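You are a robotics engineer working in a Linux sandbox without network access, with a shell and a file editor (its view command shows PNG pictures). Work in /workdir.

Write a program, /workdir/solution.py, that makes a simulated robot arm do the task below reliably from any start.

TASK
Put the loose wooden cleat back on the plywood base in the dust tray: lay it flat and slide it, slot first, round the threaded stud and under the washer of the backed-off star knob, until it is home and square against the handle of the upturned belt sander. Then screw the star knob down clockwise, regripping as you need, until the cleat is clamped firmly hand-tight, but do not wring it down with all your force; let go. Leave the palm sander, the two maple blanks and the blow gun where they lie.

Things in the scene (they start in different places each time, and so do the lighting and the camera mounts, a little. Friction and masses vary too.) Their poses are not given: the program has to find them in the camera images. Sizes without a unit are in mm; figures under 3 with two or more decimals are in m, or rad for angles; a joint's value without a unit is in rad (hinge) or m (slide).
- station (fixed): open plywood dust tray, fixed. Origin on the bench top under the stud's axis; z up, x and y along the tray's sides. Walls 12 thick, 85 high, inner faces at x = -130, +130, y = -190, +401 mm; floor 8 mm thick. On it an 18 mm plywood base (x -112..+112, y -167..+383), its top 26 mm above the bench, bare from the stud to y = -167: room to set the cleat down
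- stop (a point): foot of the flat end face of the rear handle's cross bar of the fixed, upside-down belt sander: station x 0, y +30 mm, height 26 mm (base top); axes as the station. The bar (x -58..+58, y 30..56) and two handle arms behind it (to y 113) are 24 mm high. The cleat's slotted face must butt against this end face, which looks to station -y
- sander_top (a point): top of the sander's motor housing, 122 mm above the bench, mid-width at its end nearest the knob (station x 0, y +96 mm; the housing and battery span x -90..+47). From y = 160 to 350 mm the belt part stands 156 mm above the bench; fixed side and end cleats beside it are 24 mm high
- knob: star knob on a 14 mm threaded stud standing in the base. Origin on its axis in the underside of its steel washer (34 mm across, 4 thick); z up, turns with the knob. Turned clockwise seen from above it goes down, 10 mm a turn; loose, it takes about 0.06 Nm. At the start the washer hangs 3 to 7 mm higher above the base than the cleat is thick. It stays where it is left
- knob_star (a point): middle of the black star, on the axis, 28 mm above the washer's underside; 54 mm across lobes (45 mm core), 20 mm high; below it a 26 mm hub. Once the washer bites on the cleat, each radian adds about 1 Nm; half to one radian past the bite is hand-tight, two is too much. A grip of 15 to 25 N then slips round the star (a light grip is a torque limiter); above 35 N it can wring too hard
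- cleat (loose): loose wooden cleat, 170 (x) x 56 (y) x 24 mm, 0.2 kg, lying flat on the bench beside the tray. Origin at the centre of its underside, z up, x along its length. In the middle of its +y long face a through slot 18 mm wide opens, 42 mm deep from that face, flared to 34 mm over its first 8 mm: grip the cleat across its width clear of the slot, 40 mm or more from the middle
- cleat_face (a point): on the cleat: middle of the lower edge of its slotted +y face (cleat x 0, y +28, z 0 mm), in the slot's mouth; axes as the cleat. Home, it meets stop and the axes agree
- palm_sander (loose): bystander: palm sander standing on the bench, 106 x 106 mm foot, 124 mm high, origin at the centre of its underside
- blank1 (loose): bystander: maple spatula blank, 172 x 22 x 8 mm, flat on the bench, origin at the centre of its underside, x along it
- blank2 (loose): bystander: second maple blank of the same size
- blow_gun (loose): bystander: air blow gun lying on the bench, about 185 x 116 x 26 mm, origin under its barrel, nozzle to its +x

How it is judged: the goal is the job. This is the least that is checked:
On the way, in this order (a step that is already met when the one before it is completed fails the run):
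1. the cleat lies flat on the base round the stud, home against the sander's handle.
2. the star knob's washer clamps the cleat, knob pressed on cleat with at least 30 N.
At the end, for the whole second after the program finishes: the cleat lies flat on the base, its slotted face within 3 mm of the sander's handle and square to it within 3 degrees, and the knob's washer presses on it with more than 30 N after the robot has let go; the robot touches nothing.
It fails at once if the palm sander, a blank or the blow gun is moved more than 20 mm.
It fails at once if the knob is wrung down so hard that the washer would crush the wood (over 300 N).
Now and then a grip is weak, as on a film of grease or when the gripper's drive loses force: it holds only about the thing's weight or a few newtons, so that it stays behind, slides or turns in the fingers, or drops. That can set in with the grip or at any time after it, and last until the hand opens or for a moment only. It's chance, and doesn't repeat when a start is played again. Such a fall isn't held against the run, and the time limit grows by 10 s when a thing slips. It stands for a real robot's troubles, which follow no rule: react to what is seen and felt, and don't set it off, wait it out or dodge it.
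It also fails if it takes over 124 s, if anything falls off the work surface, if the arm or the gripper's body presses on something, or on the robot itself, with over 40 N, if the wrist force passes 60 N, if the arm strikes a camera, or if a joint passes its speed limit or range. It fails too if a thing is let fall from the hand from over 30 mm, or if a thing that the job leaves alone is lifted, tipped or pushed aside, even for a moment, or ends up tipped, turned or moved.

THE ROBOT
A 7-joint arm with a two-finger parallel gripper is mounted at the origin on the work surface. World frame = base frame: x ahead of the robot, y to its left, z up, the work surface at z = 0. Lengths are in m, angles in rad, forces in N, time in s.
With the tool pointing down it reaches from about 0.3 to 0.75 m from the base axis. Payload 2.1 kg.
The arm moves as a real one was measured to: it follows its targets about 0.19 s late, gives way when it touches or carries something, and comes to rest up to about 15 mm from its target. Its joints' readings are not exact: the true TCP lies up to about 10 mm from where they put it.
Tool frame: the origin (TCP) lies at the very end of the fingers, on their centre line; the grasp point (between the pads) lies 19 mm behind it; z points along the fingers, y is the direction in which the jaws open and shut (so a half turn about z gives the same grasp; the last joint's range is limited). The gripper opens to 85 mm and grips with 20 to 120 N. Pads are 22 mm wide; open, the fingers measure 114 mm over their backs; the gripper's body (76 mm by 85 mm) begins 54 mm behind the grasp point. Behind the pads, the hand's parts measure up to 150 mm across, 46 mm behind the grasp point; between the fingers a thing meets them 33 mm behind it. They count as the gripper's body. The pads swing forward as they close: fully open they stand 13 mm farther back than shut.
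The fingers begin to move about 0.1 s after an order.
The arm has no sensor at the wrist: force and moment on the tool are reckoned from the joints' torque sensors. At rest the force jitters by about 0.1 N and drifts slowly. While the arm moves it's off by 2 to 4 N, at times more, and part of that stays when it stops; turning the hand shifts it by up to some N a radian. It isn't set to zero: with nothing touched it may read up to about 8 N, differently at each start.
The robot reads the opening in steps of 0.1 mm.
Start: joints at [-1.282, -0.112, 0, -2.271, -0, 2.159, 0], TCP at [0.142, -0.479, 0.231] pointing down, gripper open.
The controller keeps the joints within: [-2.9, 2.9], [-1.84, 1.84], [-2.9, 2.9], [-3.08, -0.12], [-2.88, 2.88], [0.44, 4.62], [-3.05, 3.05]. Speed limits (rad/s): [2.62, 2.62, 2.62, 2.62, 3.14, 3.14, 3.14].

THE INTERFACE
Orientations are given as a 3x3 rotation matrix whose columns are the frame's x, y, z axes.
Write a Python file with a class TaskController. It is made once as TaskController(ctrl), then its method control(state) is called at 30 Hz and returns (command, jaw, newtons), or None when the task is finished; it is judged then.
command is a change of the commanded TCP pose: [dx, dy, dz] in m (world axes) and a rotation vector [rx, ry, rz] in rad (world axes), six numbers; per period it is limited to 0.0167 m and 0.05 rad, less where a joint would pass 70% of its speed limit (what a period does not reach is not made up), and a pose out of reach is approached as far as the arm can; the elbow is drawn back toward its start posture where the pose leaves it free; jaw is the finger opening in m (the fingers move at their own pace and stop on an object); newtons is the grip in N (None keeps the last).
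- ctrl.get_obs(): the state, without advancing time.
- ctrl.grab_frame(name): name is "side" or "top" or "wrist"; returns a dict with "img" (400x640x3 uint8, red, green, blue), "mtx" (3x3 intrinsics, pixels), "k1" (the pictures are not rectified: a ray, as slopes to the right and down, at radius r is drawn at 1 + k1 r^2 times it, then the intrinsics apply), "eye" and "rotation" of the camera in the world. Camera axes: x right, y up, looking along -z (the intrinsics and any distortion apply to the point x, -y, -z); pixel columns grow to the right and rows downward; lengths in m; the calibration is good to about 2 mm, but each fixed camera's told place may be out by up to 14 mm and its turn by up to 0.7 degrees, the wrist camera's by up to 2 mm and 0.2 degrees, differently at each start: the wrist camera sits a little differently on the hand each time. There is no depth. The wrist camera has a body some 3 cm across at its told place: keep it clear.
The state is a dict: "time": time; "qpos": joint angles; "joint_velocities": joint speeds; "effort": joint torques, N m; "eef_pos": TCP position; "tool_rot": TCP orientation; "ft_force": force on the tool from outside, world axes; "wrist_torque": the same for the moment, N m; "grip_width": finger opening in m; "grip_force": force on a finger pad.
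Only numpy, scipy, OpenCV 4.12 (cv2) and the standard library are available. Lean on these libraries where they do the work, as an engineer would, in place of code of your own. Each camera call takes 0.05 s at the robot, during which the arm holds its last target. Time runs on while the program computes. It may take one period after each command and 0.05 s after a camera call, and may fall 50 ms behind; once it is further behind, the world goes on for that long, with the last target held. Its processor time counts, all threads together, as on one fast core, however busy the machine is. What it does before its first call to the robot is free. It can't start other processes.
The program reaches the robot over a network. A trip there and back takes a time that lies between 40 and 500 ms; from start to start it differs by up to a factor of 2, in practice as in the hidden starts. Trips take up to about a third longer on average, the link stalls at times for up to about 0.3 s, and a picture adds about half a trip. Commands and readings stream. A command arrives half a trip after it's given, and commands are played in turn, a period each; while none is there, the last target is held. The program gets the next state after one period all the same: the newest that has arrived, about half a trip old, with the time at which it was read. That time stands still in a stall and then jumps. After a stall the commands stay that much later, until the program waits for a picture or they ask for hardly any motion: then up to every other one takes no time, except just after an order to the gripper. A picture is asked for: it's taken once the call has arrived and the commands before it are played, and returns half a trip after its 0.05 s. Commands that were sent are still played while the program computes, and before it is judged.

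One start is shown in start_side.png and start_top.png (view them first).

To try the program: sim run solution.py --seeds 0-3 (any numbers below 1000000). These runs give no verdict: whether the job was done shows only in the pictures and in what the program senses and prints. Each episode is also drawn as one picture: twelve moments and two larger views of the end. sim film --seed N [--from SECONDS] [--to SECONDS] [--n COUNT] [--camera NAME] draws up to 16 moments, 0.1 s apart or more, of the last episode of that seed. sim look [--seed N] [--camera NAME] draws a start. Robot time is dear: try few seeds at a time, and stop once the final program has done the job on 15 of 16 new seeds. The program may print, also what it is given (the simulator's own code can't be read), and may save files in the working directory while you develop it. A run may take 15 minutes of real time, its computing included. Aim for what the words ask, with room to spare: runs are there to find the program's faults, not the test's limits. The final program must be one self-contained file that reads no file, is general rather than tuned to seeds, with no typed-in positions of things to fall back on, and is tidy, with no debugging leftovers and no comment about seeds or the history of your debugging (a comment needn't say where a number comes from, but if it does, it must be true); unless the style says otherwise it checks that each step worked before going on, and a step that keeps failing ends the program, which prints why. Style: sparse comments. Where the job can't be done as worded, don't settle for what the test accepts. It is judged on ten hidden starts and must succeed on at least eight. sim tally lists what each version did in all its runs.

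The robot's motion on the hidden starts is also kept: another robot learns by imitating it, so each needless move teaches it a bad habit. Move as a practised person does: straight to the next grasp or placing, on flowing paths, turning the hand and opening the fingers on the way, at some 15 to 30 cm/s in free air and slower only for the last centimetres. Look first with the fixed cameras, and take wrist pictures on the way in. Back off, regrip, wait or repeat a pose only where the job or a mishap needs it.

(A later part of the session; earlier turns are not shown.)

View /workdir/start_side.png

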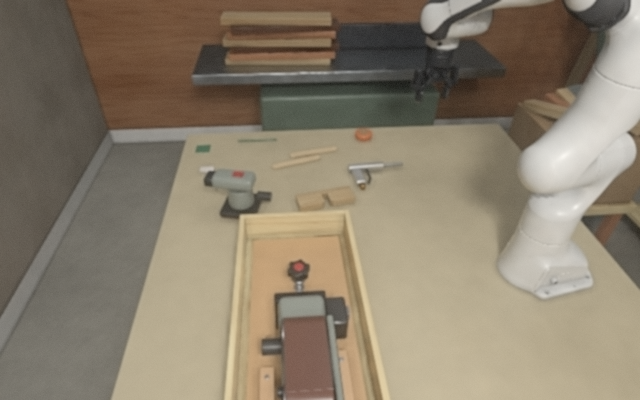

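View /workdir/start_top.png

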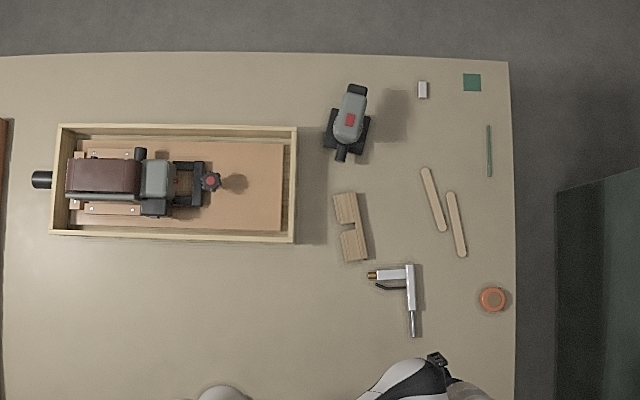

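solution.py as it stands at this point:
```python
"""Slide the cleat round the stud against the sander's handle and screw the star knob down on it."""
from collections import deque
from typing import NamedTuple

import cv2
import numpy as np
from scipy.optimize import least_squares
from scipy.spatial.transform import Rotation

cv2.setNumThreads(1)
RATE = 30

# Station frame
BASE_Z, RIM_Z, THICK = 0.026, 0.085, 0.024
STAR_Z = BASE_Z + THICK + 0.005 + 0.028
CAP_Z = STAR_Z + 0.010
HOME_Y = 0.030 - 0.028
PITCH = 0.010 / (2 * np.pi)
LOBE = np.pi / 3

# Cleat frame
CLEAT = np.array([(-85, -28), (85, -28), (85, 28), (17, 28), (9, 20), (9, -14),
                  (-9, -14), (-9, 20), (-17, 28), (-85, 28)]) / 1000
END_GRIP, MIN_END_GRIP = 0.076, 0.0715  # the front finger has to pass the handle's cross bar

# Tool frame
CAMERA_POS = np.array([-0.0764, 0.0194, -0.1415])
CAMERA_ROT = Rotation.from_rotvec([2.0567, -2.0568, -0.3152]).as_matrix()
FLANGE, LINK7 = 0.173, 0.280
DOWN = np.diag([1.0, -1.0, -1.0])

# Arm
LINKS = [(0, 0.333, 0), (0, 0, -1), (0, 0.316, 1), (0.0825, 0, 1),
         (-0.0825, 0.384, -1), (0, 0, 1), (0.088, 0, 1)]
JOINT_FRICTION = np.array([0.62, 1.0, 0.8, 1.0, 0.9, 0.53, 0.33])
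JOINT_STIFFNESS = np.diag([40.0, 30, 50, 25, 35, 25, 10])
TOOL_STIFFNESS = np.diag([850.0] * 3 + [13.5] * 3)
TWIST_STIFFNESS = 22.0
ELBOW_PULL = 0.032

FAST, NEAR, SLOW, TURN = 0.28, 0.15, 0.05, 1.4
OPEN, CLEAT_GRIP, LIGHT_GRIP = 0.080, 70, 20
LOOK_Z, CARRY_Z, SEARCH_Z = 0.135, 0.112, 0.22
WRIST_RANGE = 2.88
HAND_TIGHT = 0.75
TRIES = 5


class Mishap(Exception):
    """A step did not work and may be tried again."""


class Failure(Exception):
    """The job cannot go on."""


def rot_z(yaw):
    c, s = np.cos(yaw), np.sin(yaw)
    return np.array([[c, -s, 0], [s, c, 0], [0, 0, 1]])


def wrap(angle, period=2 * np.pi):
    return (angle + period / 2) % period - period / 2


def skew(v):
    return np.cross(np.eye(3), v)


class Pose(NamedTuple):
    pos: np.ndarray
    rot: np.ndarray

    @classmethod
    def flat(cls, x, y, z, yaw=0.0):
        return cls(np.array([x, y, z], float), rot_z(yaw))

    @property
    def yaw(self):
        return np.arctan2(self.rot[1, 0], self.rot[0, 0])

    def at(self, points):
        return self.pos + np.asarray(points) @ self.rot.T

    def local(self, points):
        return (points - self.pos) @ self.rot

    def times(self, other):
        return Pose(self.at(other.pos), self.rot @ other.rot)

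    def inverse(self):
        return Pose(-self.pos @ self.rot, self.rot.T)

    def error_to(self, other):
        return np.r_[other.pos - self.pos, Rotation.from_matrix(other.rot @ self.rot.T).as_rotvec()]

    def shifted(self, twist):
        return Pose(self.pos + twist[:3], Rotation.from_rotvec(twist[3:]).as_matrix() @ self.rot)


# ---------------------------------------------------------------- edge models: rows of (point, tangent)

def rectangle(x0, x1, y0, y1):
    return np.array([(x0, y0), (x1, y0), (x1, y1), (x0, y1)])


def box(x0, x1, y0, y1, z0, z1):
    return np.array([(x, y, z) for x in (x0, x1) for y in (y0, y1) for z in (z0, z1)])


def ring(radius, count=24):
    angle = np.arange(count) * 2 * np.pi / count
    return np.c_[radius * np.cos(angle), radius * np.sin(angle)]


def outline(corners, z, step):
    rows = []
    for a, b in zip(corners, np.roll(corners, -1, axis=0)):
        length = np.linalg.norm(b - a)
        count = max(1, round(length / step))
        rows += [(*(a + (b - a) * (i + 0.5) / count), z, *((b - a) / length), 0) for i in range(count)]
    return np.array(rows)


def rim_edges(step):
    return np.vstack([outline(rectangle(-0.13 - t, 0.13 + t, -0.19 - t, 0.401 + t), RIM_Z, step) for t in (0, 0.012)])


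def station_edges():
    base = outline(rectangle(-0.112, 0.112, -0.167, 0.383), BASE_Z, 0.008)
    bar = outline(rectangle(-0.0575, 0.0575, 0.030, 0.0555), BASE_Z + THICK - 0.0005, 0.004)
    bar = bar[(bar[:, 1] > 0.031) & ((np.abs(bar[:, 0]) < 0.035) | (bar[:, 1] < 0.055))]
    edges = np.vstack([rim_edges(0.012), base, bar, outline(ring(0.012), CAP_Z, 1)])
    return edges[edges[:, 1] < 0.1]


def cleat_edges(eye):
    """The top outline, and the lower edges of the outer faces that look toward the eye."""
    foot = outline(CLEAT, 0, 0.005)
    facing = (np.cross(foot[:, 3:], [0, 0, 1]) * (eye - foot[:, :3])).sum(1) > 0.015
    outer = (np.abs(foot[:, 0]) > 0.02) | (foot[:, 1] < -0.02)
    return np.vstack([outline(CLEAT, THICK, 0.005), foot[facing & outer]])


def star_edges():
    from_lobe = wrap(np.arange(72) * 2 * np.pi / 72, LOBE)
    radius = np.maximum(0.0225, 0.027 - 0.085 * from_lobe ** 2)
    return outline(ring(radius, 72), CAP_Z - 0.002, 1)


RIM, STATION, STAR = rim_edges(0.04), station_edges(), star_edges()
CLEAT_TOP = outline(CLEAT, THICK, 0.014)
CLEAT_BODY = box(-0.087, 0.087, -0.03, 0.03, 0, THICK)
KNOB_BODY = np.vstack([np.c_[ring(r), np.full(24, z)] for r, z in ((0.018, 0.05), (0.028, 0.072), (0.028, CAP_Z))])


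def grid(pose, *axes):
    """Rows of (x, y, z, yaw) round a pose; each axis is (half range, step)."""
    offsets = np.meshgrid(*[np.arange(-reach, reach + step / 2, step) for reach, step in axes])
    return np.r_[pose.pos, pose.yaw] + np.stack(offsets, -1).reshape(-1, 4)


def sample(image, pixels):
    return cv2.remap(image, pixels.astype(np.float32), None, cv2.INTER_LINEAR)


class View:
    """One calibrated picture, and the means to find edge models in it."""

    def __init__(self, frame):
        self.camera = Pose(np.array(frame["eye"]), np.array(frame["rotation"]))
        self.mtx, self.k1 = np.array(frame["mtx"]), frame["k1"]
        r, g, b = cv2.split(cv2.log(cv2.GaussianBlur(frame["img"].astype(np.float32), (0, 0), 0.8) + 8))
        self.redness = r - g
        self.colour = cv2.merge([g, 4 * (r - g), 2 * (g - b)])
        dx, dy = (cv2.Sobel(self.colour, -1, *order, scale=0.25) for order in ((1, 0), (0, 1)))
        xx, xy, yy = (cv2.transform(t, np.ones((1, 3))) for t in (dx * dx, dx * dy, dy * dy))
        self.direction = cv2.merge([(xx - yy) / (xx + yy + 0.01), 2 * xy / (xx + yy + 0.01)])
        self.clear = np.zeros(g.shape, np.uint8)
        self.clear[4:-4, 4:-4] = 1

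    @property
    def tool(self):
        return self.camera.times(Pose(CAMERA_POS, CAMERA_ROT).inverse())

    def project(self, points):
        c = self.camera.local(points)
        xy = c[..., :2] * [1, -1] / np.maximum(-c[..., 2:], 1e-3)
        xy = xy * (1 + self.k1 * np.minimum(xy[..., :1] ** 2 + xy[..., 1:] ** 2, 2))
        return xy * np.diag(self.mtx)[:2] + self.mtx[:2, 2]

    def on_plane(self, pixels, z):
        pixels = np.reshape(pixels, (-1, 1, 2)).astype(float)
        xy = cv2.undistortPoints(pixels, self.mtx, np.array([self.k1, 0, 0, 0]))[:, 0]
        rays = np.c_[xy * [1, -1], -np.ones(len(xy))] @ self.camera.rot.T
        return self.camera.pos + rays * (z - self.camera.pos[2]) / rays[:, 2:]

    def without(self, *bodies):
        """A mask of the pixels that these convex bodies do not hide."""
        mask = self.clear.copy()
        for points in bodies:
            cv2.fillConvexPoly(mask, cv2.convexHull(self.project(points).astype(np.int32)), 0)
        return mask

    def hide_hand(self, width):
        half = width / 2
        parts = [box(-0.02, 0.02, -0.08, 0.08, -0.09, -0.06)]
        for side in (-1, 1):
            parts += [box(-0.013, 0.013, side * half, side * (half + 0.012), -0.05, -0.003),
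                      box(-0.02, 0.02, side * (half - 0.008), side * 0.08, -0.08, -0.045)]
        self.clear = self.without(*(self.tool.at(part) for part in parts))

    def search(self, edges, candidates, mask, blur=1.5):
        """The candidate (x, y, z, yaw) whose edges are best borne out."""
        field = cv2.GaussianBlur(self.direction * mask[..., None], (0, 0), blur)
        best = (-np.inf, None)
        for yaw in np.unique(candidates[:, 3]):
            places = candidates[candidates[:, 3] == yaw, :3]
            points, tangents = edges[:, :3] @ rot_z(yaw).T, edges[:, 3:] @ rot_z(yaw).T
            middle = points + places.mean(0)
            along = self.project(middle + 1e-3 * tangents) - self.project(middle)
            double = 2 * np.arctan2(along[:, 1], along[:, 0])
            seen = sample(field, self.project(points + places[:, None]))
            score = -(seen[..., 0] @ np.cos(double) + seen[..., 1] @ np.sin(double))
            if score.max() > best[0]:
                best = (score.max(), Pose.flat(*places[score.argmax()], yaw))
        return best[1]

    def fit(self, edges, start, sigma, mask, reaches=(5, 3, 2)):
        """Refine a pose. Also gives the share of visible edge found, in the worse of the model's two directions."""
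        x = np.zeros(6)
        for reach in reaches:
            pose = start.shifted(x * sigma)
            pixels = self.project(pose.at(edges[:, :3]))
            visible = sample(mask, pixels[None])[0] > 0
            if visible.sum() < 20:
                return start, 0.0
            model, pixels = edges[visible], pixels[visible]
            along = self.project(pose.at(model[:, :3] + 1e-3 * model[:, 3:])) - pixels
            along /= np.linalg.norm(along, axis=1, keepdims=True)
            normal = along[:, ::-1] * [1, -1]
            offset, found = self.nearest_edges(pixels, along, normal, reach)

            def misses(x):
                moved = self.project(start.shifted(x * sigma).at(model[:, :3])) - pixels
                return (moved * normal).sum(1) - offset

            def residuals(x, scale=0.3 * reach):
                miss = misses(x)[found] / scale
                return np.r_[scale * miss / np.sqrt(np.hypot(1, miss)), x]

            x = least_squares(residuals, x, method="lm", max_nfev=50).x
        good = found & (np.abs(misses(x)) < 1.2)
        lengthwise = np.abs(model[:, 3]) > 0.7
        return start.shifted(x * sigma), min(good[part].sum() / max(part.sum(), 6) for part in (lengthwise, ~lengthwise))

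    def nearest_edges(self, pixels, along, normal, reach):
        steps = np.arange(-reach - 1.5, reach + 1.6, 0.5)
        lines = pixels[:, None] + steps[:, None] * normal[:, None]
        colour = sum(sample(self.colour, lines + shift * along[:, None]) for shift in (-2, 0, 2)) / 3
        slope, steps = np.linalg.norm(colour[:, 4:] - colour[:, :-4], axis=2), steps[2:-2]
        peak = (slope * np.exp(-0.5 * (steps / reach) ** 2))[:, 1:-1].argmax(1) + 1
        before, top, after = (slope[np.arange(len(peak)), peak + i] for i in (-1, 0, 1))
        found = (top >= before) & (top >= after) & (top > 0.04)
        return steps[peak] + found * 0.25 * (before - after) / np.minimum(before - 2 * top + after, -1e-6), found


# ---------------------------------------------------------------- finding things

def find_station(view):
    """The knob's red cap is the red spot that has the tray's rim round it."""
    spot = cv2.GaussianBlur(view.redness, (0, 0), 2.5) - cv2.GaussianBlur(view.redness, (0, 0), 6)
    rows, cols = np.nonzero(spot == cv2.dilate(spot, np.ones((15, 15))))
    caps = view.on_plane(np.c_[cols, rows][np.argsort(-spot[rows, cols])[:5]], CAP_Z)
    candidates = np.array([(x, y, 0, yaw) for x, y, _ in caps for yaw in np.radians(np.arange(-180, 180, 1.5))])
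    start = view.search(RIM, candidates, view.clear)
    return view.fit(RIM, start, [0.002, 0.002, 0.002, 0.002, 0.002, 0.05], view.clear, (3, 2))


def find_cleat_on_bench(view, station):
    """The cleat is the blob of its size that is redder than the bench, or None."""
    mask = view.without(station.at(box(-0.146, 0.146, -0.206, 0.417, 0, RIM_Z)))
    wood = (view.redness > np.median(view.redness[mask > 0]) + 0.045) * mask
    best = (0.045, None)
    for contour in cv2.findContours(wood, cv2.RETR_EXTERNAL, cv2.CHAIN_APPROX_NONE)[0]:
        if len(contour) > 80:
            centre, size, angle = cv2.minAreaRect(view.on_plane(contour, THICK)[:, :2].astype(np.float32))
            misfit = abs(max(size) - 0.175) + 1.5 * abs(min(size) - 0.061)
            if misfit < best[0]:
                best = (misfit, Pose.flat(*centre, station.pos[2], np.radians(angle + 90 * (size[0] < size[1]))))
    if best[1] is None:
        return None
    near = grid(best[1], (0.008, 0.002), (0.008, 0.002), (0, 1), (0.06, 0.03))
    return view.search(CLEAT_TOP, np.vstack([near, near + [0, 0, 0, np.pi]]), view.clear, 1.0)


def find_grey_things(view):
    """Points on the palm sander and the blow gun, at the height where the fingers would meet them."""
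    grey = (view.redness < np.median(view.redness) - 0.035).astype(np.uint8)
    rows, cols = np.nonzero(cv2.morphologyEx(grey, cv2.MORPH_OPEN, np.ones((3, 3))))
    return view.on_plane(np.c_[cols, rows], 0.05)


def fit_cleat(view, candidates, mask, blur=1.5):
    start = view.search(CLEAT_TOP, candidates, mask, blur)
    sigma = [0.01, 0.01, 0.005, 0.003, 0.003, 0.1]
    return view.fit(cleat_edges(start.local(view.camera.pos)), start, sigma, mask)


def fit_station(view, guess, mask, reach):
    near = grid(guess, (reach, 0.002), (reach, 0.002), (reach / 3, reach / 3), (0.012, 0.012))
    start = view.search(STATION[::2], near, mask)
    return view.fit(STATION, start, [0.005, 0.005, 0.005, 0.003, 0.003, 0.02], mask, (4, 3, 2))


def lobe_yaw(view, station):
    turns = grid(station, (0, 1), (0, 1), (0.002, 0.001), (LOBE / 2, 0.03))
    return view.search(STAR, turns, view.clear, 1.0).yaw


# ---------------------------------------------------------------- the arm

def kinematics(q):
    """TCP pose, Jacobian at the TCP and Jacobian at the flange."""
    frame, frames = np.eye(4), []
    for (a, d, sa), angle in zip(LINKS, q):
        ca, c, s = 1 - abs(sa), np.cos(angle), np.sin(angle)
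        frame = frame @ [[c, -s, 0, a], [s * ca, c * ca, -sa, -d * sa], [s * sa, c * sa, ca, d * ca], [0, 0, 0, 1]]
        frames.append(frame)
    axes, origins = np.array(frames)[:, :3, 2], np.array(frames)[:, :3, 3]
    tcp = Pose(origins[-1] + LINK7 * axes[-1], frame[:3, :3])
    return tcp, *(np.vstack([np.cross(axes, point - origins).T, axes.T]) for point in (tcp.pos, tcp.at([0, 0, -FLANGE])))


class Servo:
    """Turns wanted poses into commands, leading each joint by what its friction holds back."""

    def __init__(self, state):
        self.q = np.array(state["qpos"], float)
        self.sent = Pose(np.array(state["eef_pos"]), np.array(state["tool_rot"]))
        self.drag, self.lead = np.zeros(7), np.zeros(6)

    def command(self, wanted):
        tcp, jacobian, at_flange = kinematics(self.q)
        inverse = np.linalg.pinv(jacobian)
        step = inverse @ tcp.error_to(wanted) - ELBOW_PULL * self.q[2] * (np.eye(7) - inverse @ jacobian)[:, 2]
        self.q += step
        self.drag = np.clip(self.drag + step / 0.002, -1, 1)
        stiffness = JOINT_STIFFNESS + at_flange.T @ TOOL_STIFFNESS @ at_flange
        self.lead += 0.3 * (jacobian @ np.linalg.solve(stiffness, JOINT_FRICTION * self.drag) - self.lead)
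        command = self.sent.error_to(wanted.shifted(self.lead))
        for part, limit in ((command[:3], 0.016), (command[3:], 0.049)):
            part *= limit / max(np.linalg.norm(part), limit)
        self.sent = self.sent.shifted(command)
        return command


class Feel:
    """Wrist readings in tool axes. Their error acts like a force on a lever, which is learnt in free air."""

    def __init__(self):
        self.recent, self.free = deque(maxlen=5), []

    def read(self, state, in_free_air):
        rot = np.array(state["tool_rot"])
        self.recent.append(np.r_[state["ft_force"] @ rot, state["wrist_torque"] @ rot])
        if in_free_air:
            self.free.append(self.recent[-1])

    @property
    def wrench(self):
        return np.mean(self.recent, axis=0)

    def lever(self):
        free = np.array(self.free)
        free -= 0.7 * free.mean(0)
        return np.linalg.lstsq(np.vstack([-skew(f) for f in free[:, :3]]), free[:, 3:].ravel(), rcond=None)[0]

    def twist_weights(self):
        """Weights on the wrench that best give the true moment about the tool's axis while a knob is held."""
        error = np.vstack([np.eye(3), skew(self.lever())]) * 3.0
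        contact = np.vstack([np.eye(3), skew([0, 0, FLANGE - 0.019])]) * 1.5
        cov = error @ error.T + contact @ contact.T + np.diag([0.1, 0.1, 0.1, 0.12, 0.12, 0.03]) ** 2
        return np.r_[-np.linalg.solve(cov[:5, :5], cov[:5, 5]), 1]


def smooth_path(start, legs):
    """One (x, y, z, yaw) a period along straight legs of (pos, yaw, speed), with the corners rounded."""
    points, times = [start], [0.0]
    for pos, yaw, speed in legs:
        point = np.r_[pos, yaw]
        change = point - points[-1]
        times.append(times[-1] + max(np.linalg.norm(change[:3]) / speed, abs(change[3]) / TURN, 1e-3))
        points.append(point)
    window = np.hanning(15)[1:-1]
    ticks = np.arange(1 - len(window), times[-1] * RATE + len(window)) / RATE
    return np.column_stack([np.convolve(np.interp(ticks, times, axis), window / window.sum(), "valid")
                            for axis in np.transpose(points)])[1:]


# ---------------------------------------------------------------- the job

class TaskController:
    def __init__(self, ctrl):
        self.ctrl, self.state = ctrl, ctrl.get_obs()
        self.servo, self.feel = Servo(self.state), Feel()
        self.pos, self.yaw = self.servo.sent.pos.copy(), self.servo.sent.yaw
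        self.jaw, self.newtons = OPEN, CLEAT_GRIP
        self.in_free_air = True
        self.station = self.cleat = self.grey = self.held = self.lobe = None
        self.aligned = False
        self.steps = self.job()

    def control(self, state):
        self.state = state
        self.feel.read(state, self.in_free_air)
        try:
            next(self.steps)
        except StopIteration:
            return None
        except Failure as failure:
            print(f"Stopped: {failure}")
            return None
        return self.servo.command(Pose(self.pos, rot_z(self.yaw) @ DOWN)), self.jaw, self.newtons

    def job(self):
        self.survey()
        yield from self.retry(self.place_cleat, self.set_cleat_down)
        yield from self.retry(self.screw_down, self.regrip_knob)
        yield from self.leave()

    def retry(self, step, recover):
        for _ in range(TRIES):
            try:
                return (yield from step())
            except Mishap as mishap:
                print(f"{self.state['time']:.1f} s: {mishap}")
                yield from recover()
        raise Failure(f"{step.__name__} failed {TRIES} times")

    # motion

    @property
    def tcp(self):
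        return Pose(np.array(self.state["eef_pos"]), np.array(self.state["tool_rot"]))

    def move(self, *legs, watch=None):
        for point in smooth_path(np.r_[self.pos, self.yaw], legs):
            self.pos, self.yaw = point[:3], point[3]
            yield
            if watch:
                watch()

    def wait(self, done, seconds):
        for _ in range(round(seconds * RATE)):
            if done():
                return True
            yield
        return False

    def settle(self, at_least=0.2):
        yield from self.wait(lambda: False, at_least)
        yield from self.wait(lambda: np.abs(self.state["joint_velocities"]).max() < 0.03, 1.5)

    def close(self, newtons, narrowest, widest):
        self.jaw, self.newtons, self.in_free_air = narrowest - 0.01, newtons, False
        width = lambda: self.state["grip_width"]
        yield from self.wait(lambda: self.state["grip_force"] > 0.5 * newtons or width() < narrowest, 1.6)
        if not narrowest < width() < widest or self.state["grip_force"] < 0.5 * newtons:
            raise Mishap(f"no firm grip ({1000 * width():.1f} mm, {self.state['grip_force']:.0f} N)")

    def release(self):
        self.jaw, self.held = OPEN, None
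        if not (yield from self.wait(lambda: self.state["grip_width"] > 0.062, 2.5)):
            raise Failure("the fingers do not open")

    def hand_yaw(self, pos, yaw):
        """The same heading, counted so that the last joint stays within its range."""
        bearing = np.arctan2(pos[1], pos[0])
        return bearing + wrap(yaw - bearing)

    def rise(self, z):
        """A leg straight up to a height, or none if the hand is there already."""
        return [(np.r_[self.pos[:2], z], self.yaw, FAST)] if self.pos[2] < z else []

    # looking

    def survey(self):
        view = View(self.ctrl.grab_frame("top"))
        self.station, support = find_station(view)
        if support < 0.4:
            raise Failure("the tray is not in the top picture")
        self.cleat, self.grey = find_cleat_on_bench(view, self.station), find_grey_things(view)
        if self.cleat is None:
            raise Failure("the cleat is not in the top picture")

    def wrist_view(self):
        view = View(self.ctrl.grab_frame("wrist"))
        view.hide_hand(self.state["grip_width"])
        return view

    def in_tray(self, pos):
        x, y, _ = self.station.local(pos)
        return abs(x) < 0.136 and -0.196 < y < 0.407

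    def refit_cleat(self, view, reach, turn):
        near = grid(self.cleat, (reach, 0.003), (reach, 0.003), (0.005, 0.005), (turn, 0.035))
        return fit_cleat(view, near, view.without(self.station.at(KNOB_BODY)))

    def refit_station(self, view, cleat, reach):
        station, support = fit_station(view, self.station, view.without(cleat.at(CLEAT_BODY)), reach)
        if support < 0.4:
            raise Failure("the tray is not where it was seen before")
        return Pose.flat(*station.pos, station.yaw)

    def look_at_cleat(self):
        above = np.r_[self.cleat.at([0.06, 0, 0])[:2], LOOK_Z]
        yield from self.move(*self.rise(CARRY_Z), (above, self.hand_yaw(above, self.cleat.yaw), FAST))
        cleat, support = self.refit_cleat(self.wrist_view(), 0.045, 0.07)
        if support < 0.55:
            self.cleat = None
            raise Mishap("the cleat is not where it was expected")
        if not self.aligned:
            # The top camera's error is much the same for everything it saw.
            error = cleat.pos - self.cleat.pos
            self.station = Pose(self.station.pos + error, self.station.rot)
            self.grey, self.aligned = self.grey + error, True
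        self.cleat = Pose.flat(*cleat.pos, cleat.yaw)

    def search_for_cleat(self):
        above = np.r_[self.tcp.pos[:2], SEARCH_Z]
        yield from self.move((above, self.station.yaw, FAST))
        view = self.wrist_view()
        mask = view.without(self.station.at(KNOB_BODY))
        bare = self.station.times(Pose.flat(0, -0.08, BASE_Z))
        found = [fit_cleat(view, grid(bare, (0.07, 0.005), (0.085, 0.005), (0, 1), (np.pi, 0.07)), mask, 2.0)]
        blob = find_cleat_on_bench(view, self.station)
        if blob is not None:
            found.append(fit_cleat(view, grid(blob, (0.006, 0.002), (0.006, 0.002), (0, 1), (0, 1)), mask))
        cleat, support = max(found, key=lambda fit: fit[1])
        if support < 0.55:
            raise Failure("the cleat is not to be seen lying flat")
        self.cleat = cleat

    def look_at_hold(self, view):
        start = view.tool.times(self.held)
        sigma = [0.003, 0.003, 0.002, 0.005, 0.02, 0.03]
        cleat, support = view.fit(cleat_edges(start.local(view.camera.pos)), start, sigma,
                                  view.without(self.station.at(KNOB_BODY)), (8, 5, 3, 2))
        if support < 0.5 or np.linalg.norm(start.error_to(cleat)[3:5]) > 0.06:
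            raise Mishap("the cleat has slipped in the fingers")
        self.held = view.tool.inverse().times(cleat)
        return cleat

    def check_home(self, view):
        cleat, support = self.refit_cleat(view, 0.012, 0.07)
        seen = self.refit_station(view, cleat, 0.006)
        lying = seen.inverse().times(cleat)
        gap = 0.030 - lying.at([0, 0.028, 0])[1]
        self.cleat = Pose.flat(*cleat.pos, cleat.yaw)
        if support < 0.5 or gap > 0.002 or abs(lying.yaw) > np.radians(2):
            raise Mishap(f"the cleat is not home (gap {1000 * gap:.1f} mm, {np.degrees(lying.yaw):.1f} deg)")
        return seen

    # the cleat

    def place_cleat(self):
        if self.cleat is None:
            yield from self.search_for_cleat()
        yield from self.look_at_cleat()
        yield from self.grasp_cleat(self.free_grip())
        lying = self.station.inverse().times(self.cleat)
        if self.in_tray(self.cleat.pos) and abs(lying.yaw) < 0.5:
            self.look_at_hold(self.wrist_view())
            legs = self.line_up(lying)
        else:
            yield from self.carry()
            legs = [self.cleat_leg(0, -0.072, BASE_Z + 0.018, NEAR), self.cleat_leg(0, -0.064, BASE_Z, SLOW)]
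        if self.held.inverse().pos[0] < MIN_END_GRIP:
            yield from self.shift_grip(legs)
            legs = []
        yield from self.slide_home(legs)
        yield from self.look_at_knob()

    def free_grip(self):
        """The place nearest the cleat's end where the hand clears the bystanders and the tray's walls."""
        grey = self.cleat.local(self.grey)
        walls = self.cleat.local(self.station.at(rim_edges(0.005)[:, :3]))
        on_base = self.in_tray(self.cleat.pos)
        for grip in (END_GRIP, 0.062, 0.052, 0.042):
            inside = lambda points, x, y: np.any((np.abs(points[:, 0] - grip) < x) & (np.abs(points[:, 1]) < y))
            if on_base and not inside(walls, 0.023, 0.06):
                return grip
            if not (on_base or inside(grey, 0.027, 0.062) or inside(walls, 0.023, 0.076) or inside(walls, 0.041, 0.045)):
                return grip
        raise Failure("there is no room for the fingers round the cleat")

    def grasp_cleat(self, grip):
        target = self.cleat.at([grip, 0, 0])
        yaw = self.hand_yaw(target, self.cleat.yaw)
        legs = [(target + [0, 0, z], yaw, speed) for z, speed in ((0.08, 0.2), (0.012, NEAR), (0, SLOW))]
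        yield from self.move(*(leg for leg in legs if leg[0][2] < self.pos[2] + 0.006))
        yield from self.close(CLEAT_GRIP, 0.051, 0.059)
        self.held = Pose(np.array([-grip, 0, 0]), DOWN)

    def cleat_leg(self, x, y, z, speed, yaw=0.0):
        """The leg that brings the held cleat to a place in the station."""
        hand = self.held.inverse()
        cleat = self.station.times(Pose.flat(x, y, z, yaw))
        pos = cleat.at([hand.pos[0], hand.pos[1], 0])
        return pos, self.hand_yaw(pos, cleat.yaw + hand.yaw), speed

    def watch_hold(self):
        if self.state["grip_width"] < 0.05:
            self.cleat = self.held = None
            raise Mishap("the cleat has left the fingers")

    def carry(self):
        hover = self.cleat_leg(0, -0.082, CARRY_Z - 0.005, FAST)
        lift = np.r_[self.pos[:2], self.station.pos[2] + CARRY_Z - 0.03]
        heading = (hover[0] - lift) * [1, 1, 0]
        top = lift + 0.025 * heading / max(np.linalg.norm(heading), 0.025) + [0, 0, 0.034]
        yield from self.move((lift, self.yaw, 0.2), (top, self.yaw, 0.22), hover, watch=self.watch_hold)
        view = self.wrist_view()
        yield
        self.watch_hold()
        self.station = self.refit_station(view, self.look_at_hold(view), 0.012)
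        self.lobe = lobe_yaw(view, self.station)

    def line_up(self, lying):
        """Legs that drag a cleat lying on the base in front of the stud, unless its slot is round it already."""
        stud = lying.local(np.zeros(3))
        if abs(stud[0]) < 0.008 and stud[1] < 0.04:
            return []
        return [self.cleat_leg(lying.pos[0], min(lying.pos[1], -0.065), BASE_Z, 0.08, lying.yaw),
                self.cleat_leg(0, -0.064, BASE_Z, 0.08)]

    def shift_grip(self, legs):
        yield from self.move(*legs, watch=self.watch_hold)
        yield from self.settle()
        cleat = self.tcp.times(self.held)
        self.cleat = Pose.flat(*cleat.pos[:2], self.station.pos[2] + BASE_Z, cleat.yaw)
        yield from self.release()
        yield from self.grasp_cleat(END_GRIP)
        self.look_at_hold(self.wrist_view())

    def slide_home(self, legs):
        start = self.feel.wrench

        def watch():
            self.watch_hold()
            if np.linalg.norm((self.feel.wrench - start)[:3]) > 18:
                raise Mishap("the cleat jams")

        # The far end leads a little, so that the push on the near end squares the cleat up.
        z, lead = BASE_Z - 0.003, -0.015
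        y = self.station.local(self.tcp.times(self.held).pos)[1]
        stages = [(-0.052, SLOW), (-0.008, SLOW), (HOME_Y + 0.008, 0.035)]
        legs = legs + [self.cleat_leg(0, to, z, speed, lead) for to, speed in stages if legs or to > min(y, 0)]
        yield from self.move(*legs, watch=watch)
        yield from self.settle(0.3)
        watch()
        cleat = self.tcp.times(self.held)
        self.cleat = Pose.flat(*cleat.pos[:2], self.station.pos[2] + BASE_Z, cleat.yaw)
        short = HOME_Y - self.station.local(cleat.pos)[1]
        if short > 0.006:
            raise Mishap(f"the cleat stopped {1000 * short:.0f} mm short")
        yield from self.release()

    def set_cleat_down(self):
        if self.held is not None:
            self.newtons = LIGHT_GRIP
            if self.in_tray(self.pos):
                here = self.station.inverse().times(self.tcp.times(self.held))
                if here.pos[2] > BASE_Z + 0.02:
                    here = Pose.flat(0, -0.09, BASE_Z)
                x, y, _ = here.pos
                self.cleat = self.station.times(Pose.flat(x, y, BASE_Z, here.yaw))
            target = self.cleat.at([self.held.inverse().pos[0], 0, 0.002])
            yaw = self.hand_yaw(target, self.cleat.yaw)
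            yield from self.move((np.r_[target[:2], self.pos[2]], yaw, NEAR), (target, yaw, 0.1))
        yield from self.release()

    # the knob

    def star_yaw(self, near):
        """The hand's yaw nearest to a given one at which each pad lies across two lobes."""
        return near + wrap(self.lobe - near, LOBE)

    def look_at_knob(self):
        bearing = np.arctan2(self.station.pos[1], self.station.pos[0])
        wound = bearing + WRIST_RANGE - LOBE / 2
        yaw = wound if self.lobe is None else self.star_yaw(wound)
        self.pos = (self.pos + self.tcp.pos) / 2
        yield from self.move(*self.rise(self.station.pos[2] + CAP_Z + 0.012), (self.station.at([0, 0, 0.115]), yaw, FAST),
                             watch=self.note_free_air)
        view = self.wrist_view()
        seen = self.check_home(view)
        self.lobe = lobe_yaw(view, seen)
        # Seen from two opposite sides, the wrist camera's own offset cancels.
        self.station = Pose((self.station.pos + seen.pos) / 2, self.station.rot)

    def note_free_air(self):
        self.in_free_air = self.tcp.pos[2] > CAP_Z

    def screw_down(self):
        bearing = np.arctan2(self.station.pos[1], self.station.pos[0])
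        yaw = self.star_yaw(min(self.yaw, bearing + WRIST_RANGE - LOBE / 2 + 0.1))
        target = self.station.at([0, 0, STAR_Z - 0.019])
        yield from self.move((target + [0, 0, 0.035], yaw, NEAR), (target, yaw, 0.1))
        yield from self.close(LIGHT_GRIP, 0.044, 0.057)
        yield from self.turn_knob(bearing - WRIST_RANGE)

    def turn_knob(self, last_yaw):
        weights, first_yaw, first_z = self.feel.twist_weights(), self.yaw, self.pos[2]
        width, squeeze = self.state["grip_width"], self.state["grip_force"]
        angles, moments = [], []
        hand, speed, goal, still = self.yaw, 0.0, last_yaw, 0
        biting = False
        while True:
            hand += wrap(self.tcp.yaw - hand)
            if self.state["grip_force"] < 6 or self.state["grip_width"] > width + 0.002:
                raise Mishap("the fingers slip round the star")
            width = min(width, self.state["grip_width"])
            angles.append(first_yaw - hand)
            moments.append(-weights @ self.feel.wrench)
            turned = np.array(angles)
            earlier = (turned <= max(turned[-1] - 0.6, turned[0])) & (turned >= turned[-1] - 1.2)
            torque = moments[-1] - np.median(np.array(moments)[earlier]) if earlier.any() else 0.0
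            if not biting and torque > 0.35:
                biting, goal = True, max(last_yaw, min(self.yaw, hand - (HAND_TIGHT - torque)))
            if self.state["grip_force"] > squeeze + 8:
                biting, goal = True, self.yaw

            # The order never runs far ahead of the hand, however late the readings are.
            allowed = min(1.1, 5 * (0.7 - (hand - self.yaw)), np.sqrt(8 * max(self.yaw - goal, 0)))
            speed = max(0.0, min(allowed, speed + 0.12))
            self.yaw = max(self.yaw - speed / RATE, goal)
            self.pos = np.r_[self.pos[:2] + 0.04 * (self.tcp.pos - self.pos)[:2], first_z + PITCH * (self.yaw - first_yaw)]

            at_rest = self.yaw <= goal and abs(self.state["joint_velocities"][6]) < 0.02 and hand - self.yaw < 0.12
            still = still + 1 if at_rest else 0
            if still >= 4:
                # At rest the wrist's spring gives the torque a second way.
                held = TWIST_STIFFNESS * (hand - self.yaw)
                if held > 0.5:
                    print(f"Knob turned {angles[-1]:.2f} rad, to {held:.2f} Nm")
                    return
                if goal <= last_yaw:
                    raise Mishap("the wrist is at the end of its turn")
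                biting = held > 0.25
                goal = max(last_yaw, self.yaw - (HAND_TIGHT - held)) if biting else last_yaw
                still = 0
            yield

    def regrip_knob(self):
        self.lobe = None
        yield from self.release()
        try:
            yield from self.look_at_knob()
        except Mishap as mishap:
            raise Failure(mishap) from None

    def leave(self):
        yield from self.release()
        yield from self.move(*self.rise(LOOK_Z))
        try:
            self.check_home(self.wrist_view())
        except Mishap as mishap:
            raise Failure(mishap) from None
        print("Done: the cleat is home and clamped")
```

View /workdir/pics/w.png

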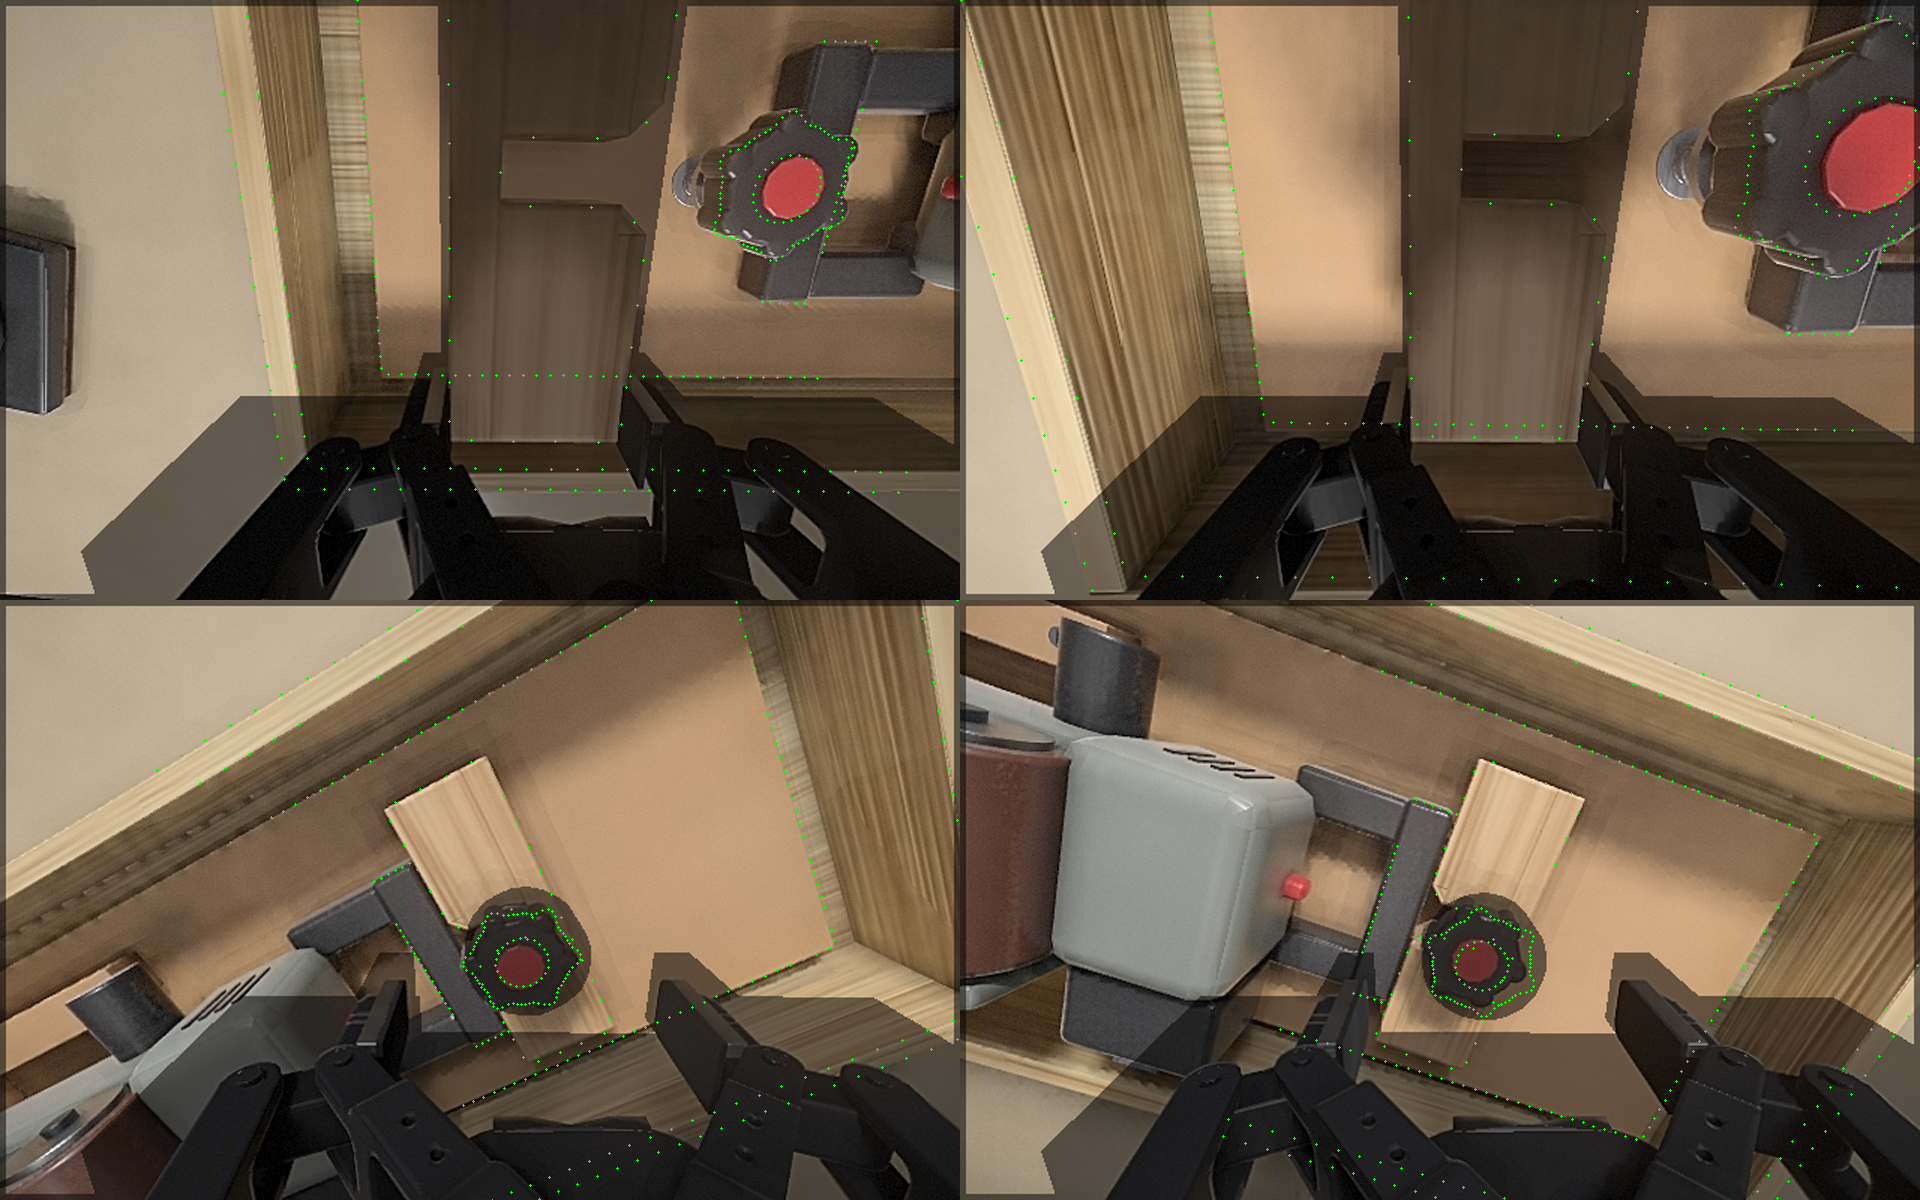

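```bash
cd /workdir; cat > ed.py <<'E'
def edit(*pairs,fn='solution.py'):
    s=open(fn).read()
    for a,b in zip(pairs[::2],pairs[1::2]):
        assert s.count(a)==1,(s.count(a),a)
        s=s.replace(a,b)
    open(fn,'w').write(s)
E
python3 - <<'E'
from ed import edit
edit('ring(0.012), CAP_Z','ring(0.011), CAP_Z',
'box(-0.02, 0.02, -0.08, 0.08, -0.09, -0.06)','box(-0.038, 0.038, -0.04, 0.04, -0.105, -0.1)',
'box(-0.02, 0.02, side * (half - 0.008), side * 0.08, -0.08, -0.045)','box(-0.015, 0.015, side * half, side * (half + 0.035), -0.09, -0.048),\n                      box(-0.02, 0.02, side * 0.012, side * half, -0.1, -0.075)',
'self.redness = r - g','self.redness, self.warmth = r - g, r - b',
'(view.redness < np.median(view.redness) - 0.035)','(view.warmth < np.percentile(view.warmth, 65) / 2)',
'''        good = found & (np.abs(misses(x)) < 1.2)
''','''        offset, found = self.nearest_edges(pixels + normal * (misses(x) + offset)[:, None], along, normal, 1.5)
        good = found & (np.abs(offset) < 1.6)
''',
'0.1, 0.1, 0.1, 0.12, 0.12, 0.03','0.1, 0.1, 0.1, 0.6, 0.6, 0.03',
'FLANGE - 0.019])]) * 1.5','FLANGE])]) * 2.0',
'TWIST_STIFFNESS = 22.0','TWIST_STIFFNESS = 24.0',
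'Pose(np.array([-grip, 0, 0]), DOWN)','Pose(np.array([-grip, 0, self.tcp.pos[2] - self.cleat.pos[2]]), DOWN)',
'cleat.at([hand.pos[0], hand.pos[1], 0])','cleat.at(hand.pos)',
'allowed = min(1.1, 5 * (0.7 - (hand - self.yaw)), np.sqrt(8 * max(self.yaw - goal, 0)))',
'room = self.yaw - min(hand - 0.55, first_yaw - self.slack)\n            allowed = min(1.3, 5 * room, np.sqrt(8 * max(self.yaw - goal, 0)))',
'''        self.aligned = False
''','''        self.aligned = False
        self.slack = 0.003 / PITCH + 0.6
''',
'''        self.lobe = None
        yield from self.release()''','''        self.lobe, self.slack = None, 0.0
        yield from self.release()''',
'(0.002, 0.001), (LOBE','(0.006, 0.001), (LOBE')
E
cat >> t3.py <<'E'
print()
for k in (4,5,7):
    v=V(k,.054);r=[]
    for a in (.05,.1,.2,.4):
        st=v.tool.times(Pose.flat(0,0,-.01)).times(Pose(np.zeros(3),Rotation.from_rotvec([0,a,0]).as_matrix())).times(Pose(np.array([-.075,0,.014]),DOWN))
        c,q=v.fit(cleat_edges(st.local(v.camera.pos)),st,[0.003, 0.003, 0.002, 0.005, 0.02, 0.03],v.without(S.at(KNOB_BODY)),(8,5,3,2));r.append((round(q,2),st.error_to(c).round(3)))
    print(k,*r)
E
OMP_NUM_THREADS=1 python3 t3.py
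```

```text
0 [ 0.5927  0.0509  0.0005 -0.2031] 0.77 [ 0.5344 -0.2894  0.2367] 0.125 0.23
1 [ 0.5607  0.1145 -0.0006  0.1781] 0.65 [ 0.4778 -0.3297 -0.0757] 0.165 0.22
2 [ 0.5649  0.0555  0.0024 -0.1646] 0.5 [ 0.5233 -0.3095 -0.4538] 0.155 0.17
3 [ 0.5385  0.038  -0.0008  0.0334] 0.62 [ 0.4736 -0.3576 -0.3288] 0.187 0.15
4 [ 0.5991  0.0661 -0.0021 -0.1736] 0.5 [ 0.4994 -0.3499 -0.3355] 0.325 0.17
5 [ 0.5955  0.0854 -0.002  -0.0964] 0.38 [ 0.4676 -0.3521 -0.4607] 0.365 0.15
6 [ 0.5685  0.0504 -0.0018 -0.0431] 0.62 [ 0.5359 -0.3274 -0.1635] 0.101 0.15
7 [ 0.5779  0.091  -0.0017 -0.1031] 0.77 [ 0.4871 -0.2971  0.3246] 0.149 0.16
8 [0.5601 0.0925 0.0002 0.1087] 0.68 [ 0.5317 -0.3595 -0.1261] 0.111 0.16
9 [ 0.6154  0.056  -0.0014  0.1054] 0.62 [ 0.5335 -0.2829  0.4203] 0.12 0.15
10 [ 0.6077  0.046  -0.0012 -0.1473] 0.72 [ 0.5018 -0.3791  0.3428] 0.177 0.14
11 [ 0.5243  0.0646 -0.0017 -0.1836] 0.69 [ 0.4606 -0.2881 -0.3548] 0.17 0.14
[ 0.4916 -0.3597  0.0042 -0.0001 -0.0007 -0.0979] 0.7222222222222222 0.1421952247619629
3 [ 0.0005  0.0002 -0.0034 -0.0018 -0.0038 -0.0202] 0.4583333333333333
4 [ 0.0005  0.0002 -0.0044 -0.0013 -0.0261 -0.0219] 0.6666666666666666
5 [ 0.001   0.0004 -0.0041 -0.0015 -0.0125 -0.0186] 0.56
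  st [ 0.5792  0.089   0.0019 -0.0034 -0.0013  0.1685] 0.38461538461538464 0.2748856990813673 0.15291213989257812
6 [ 0.0004  0.0002 -0.0042 -0.0016 -0.0258 -0.0187] 0.52
  st [ 0.5776  0.0895  0.0023 -0.0015  0.0008  0.1658] 0.21739130434782608 0.3021847907100393 0.13965368270874023
7 [ 0.0004  0.0003 -0.0042 -0.0015 -0.0258 -0.0247] 0.625
8 [ 0.0005  0.0001 -0.0025 -0.0009  0.0049 -0.0225] 0.5
10 [ 0.578   0.0923  0.0026 -0.0036 -0.0036  0.171 ] 0.6326530612244898 [ 0.0018  0.0023  0.0262  0.0038  0.0021 -0.0104] 0.6875 0.27743017785977353 0.11508464813232422
14 [ 0.5763  0.092   0.0041 -0.0035 -0.0029  0.1714] 0.5555555555555556 [ 0.0018  0.0017  0.0252  0.0035  0.0016 -0.0144] 0.6730769230769231 -0.3522108386854338 0.12218284606933594
[0.0788 0.0233 0.0236] [ 0.0177 -0.0599 -0.     -0.0772 -0.0228  1.    ]
35.2 0.08 0.28 -0.005 | 35.6 0.11 0.36 -0.006 | 36.0 0.11 0.33 -0.005 | 36.9 0.11 0.35 0.224 | 37.3 0.08 0.33 0.368 | 37.7 0.04 0.43 0.39 | 38.1 -0.0 0.38 0.385 | 38.5 0.04 0.5 0.42 | 38.9 -0.04 0.5 0.392 | 39.3 -0.04 0.56 0.42 | 39.7 -0.06 0.57 0.501 | 40.1 -0.05 0.53 0.516 | 40.5 0.01 0.54 0.506 | 40.9 0.02 0.44 0.506 | 41.3 0.07 0.44 0.506 | 41.7 0.02 0.31 0.507 | 42.1 0.34 0.63 0.534 | 42.5 0.8 1.02 0.54 | 42.9 1.19 1.3 0.55 | 43.3 0.98 1.0 0.589 | 43.7 0.65 0.46 0.543 | 44.1 2.06 1.83 0.567 | 44.5 2.1 1.89 0.583 | 44.9 2.4 2.3 0.367 | 45.3 2.18 2.12 0.15 | 46.4 2.42 2.45 0.11 | 46.8 0.01 0.04 0.049 | 47.2 0.03 0.08 0.011 | 47.6 0.04 0.13 0.008 | 48.0 0.03 0.06 0.008 | 48.4 0.03 0.11 0.009 | 48.7 0.02 0.06 0.008 | 
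4 (np.float64(0.62), array([ 0.   ,  0.   ,  0.002,  0.   ,  0.004, -0.021])) (np.float64(0.44), array([ 0.   , -0.   ,  0.002,  0.   ,  0.006, -0.016])) (np.float64(0.58), array([ 0.001, -0.001,  0.001, -0.   , -0.004, -0.011])) (np.float64(0.26), array([-0.002, -0.001,  0.007,  0.001, -0.01 ,  0.007]))
5 (np.float64(0.67), array([-0.   ,  0.   ,  0.003, -0.001,  0.018, -0.021])) (np.float64(0.58), array([-0.001,  0.   ,  0.005, -0.   ,  0.041, -0.017])) (np.float64(0.57), array([ 0.001, -0.001,  0.001, -0.   , -0.009, -0.007])) (np.float64(0.47), array([-0.002, -0.002,  0.008,  0.001,  0.006,  0.008]))
7 (np.float64(0.58), array([ 0.   ,  0.   ,  0.002, -0.001,  0.004, -0.023])) (np.float64(0.38), array([-0.   ,  0.   ,  0.003,  0.   ,  0.004, -0.018])) (np.float64(0.43), array([ 0.   , -0.001,  0.003,  0.   , -0.017, -0.008])) (np.float64(0.53), array([-0.001, -0.001,  0.007,  0.   , -0.003, -0.003]))
```

```bash
cd /workdir; python3 - <<'E'
from ed import edit
edit('''        peak = (slope * np.exp(-0.5 * (steps / reach) ** 2))[:, 1:-1].argmax(1) + 1
''','''        crests = slope[:, 1:-1] * (slope[:, 1:-1] >= np.maximum(slope[:, :-2], slope[:, 2:]))
        peak = (crests * np.exp(-0.5 * (steps[1:-1] / reach) ** 2)).argmax(1) + 1
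''',
'for shift in (-2, 0, 2)) / 3','for shift in (-3, -1, 1, 3)) / 4',
'''        offset, found = self.nearest_edges(pixels + normal * (misses(x) + offset)[:, None], along, normal, 1.5)
        good = found & (np.abs(offset) < 1.6)
''','''        pixels = pixels + normal * (misses(x) + offset)[:, None]
        seen = sample(cv2.GaussianBlur(self.direction, (0, 0), 0.8), pixels[None])[0]
        double = 2 * np.arctan2(normal[:, 1], normal[:, 0])
        good = seen[:, 0] * np.cos(double) + seen[:, 1] * np.sin(double) > TH
''','RATE = 30','RATE = 30\nTH=0.2',
'''return start.shifted(x * sigma), min(good[part].sum() / max(part.sum(), 6) for part in (lengthwise, ~lengthwise))''',
'''print([round(good[p].mean(),2) for p in (lengthwise,~lengthwise)]);return start.shifted(x * sigma), min(good[part].sum() / max(part.sum(), 6) for part in (lengthwise, ~lengthwise))''')
E
OMP_NUM_THREADS=1 python3 t3.py | grep -v '^35.2' | sed 's/np.float64//g'
```

```text
[(1.0), (1.0)]
0 [ 0.5925  0.0506  0.0007 -0.2033] 1.0 [ 0.5344 -0.2894  0.2367] 0.125 0.16
[(0.96), (0.98)]
1 [ 0.5609  0.1145 -0.0011  0.178 ] 0.96 [ 0.4778 -0.3297 -0.0757] 0.165 0.15
[(1.0), (1.0)]
2 [ 0.5645  0.0552  0.0039 -0.1643] 1.0 [ 0.5233 -0.3095 -0.4539] 0.155 0.11
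[(1.0), (0.83)]
3 [ 0.5385  0.0379 -0.0007  0.0331] 0.83 [ 0.4736 -0.3576 -0.3288] 0.187 0.11
[(1.0), (1.0)]
4 [ 0.599   0.0656 -0.005  -0.176 ] 1.0 [ 0.4994 -0.3499 -0.3355] 0.325 0.14
[(1.0), (1.0)]
5 [ 0.5958  0.0848 -0.0044 -0.0953] 1.0 [ 0.4676 -0.3521 -0.4607] 0.365 0.14
[(1.0), (1.0)]
6 [ 0.5686  0.0501 -0.0026 -0.043 ] 1.0 [ 0.5359 -0.3274 -0.1635] 0.101 0.12
[(1.0), (1.0)]
7 [ 0.5778  0.0909 -0.0018 -0.103 ] 1.0 [ 0.4871 -0.2971  0.3246] 0.149 0.13
[(1.0), (1.0)]
8 [0.56   0.0926 0.0003 0.1089] 1.0 [ 0.5317 -0.3595 -0.1261] 0.111 0.12
[(0.96), (1.0)]
9 [ 0.6155  0.0559 -0.0017  0.1059] 0.96 [ 0.5335 -0.2829  0.4203] 0.12 0.13
[(1.0), (1.0)]
10 [ 0.6077  0.046  -0.0013 -0.1472] 1.0 [ 0.5018 -0.3791  0.3428] 0.177 0.11
[(1.0), (1.0)]
11 [ 0.5243  0.0646 -0.002  -0.1841] 1.0 [ 0.4606 -0.2881 -0.3548] 0.17 0.12
[(0.96), (0.98)]
[(1.0), (1.0)]
[ 0.4917 -0.3598  0.0038 -0.0002 -0.001  -0.0975] 1.0 0.13575196266174316
[(1.0), (1.0)]
3 [ 0.0007  0.0002 -0.0036 -0.002  -0.0033 -0.0205] 1.0
[(1.0), (0.96)]
4 [ 0.0005  0.0002 -0.0045 -0.0014 -0.025  -0.0224] 0.9583333333333334
[(0.95), (1.0)]
5 [ 0.001   0.0004 -0.0042 -0.0017 -0.0115 -0.0178] 0.9487179487179487
[(0.91), (1.0)]
  st [ 0.5792  0.089   0.0019 -0.0053 -0.0024  0.1685] 0.9146341463414634 0.2748811283635938 0.20093011856079102
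[(0.82), (0.96)]
6 [ 0.0006  0.0002 -0.0047 -0.002  -0.0309 -0.0159] 0.8205128205128205
[(0.83), (0.96)]
  st [ 0.5776  0.0894  0.0021 -0.0024  0.0012  0.1664] 0.8305084745762712 0.3028050085520556 0.20894265174865723
[(0.9), (0.96)]
7 [ 0.0005  0.0002 -0.0044 -0.0019 -0.0282 -0.0236] 0.8974358974358975
[(0.91), (1.0)]
8 [ 0.0003 -0.     -0.0026 -0.0015  0.0032 -0.0198] 0.9090909090909091
[(0.94), (1.0)]
[(0.98), (1.0)]
10 [ 0.578   0.0924  0.0025 -0.0039 -0.0046  0.1704] 0.9795918367346939 [ 0.0018  0.0022  0.0263  0.0043  0.0026 -0.0105] 0.9375 0.2767838437915246 0.1377115249633789
[(1.0), (1.0)]
[(0.97), (0.98)]
14 [ 0.5768  0.0902  0.0031 -0.0008 -0.0005  0.1723] 0.9722222222222222 [ 0.0016  0.0035  0.0263  0.0005 -0.0012 -0.0153] 1.0 0.6387001054266463 0.1306600570678711
[0.0788 0.0233 0.0236] [ 0.0177 -0.0599 -0.     -0.0772 -0.0228  1.    ]
[(1.0), (0.96)]
[(0.88), (0.96)]
[(0.79), (0.92)]
[(0.7), (0.91)]
4 ((0.96), array([-0.   ,  0.   ,  0.003,  0.   ,  0.017, -0.024])) ((0.88), array([-0.001,  0.   ,  0.004,  0.001,  0.035, -0.019])) ((0.79), array([ 0.001, -0.001,  0.001, -0.   , -0.005, -0.011])) ((0.7), array([-0.003, -0.001,  0.008,  0.001,  0.009,  0.004]))
[(0.92), (1.0)]
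[(0.9), (0.96)]
[(0.71), (0.96)]
[(0.55), (0.92)]
5 ((0.92), array([-0.   ,  0.   ,  0.003, -0.001,  0.018, -0.021])) ((0.9), array([-0.001,  0.   ,  0.005, -0.001,  0.044, -0.018])) ((0.71), array([ 0.001, -0.001,  0.001, -0.001, -0.014, -0.007])) ((0.55), array([-0.002, -0.002,  0.008,  0.001,  0.012,  0.008]))
[(0.92), (0.96)]
[(0.79), (1.0)]
[(0.6), (0.96)]
[(0.57), (0.91)]
7 ((0.92), array([-0.   ,  0.   ,  0.002, -0.001,  0.008, -0.024])) ((0.79), array([-0.001,  0.   ,  0.005, -0.   ,  0.037, -0.024])) ((0.6), array([ 0.   , -0.001,  0.003, -0.   , -0.015, -0.011])) ((0.57), array([-0.001, -0.001,  0.008,  0.   ,  0.002, -0.002]))
```

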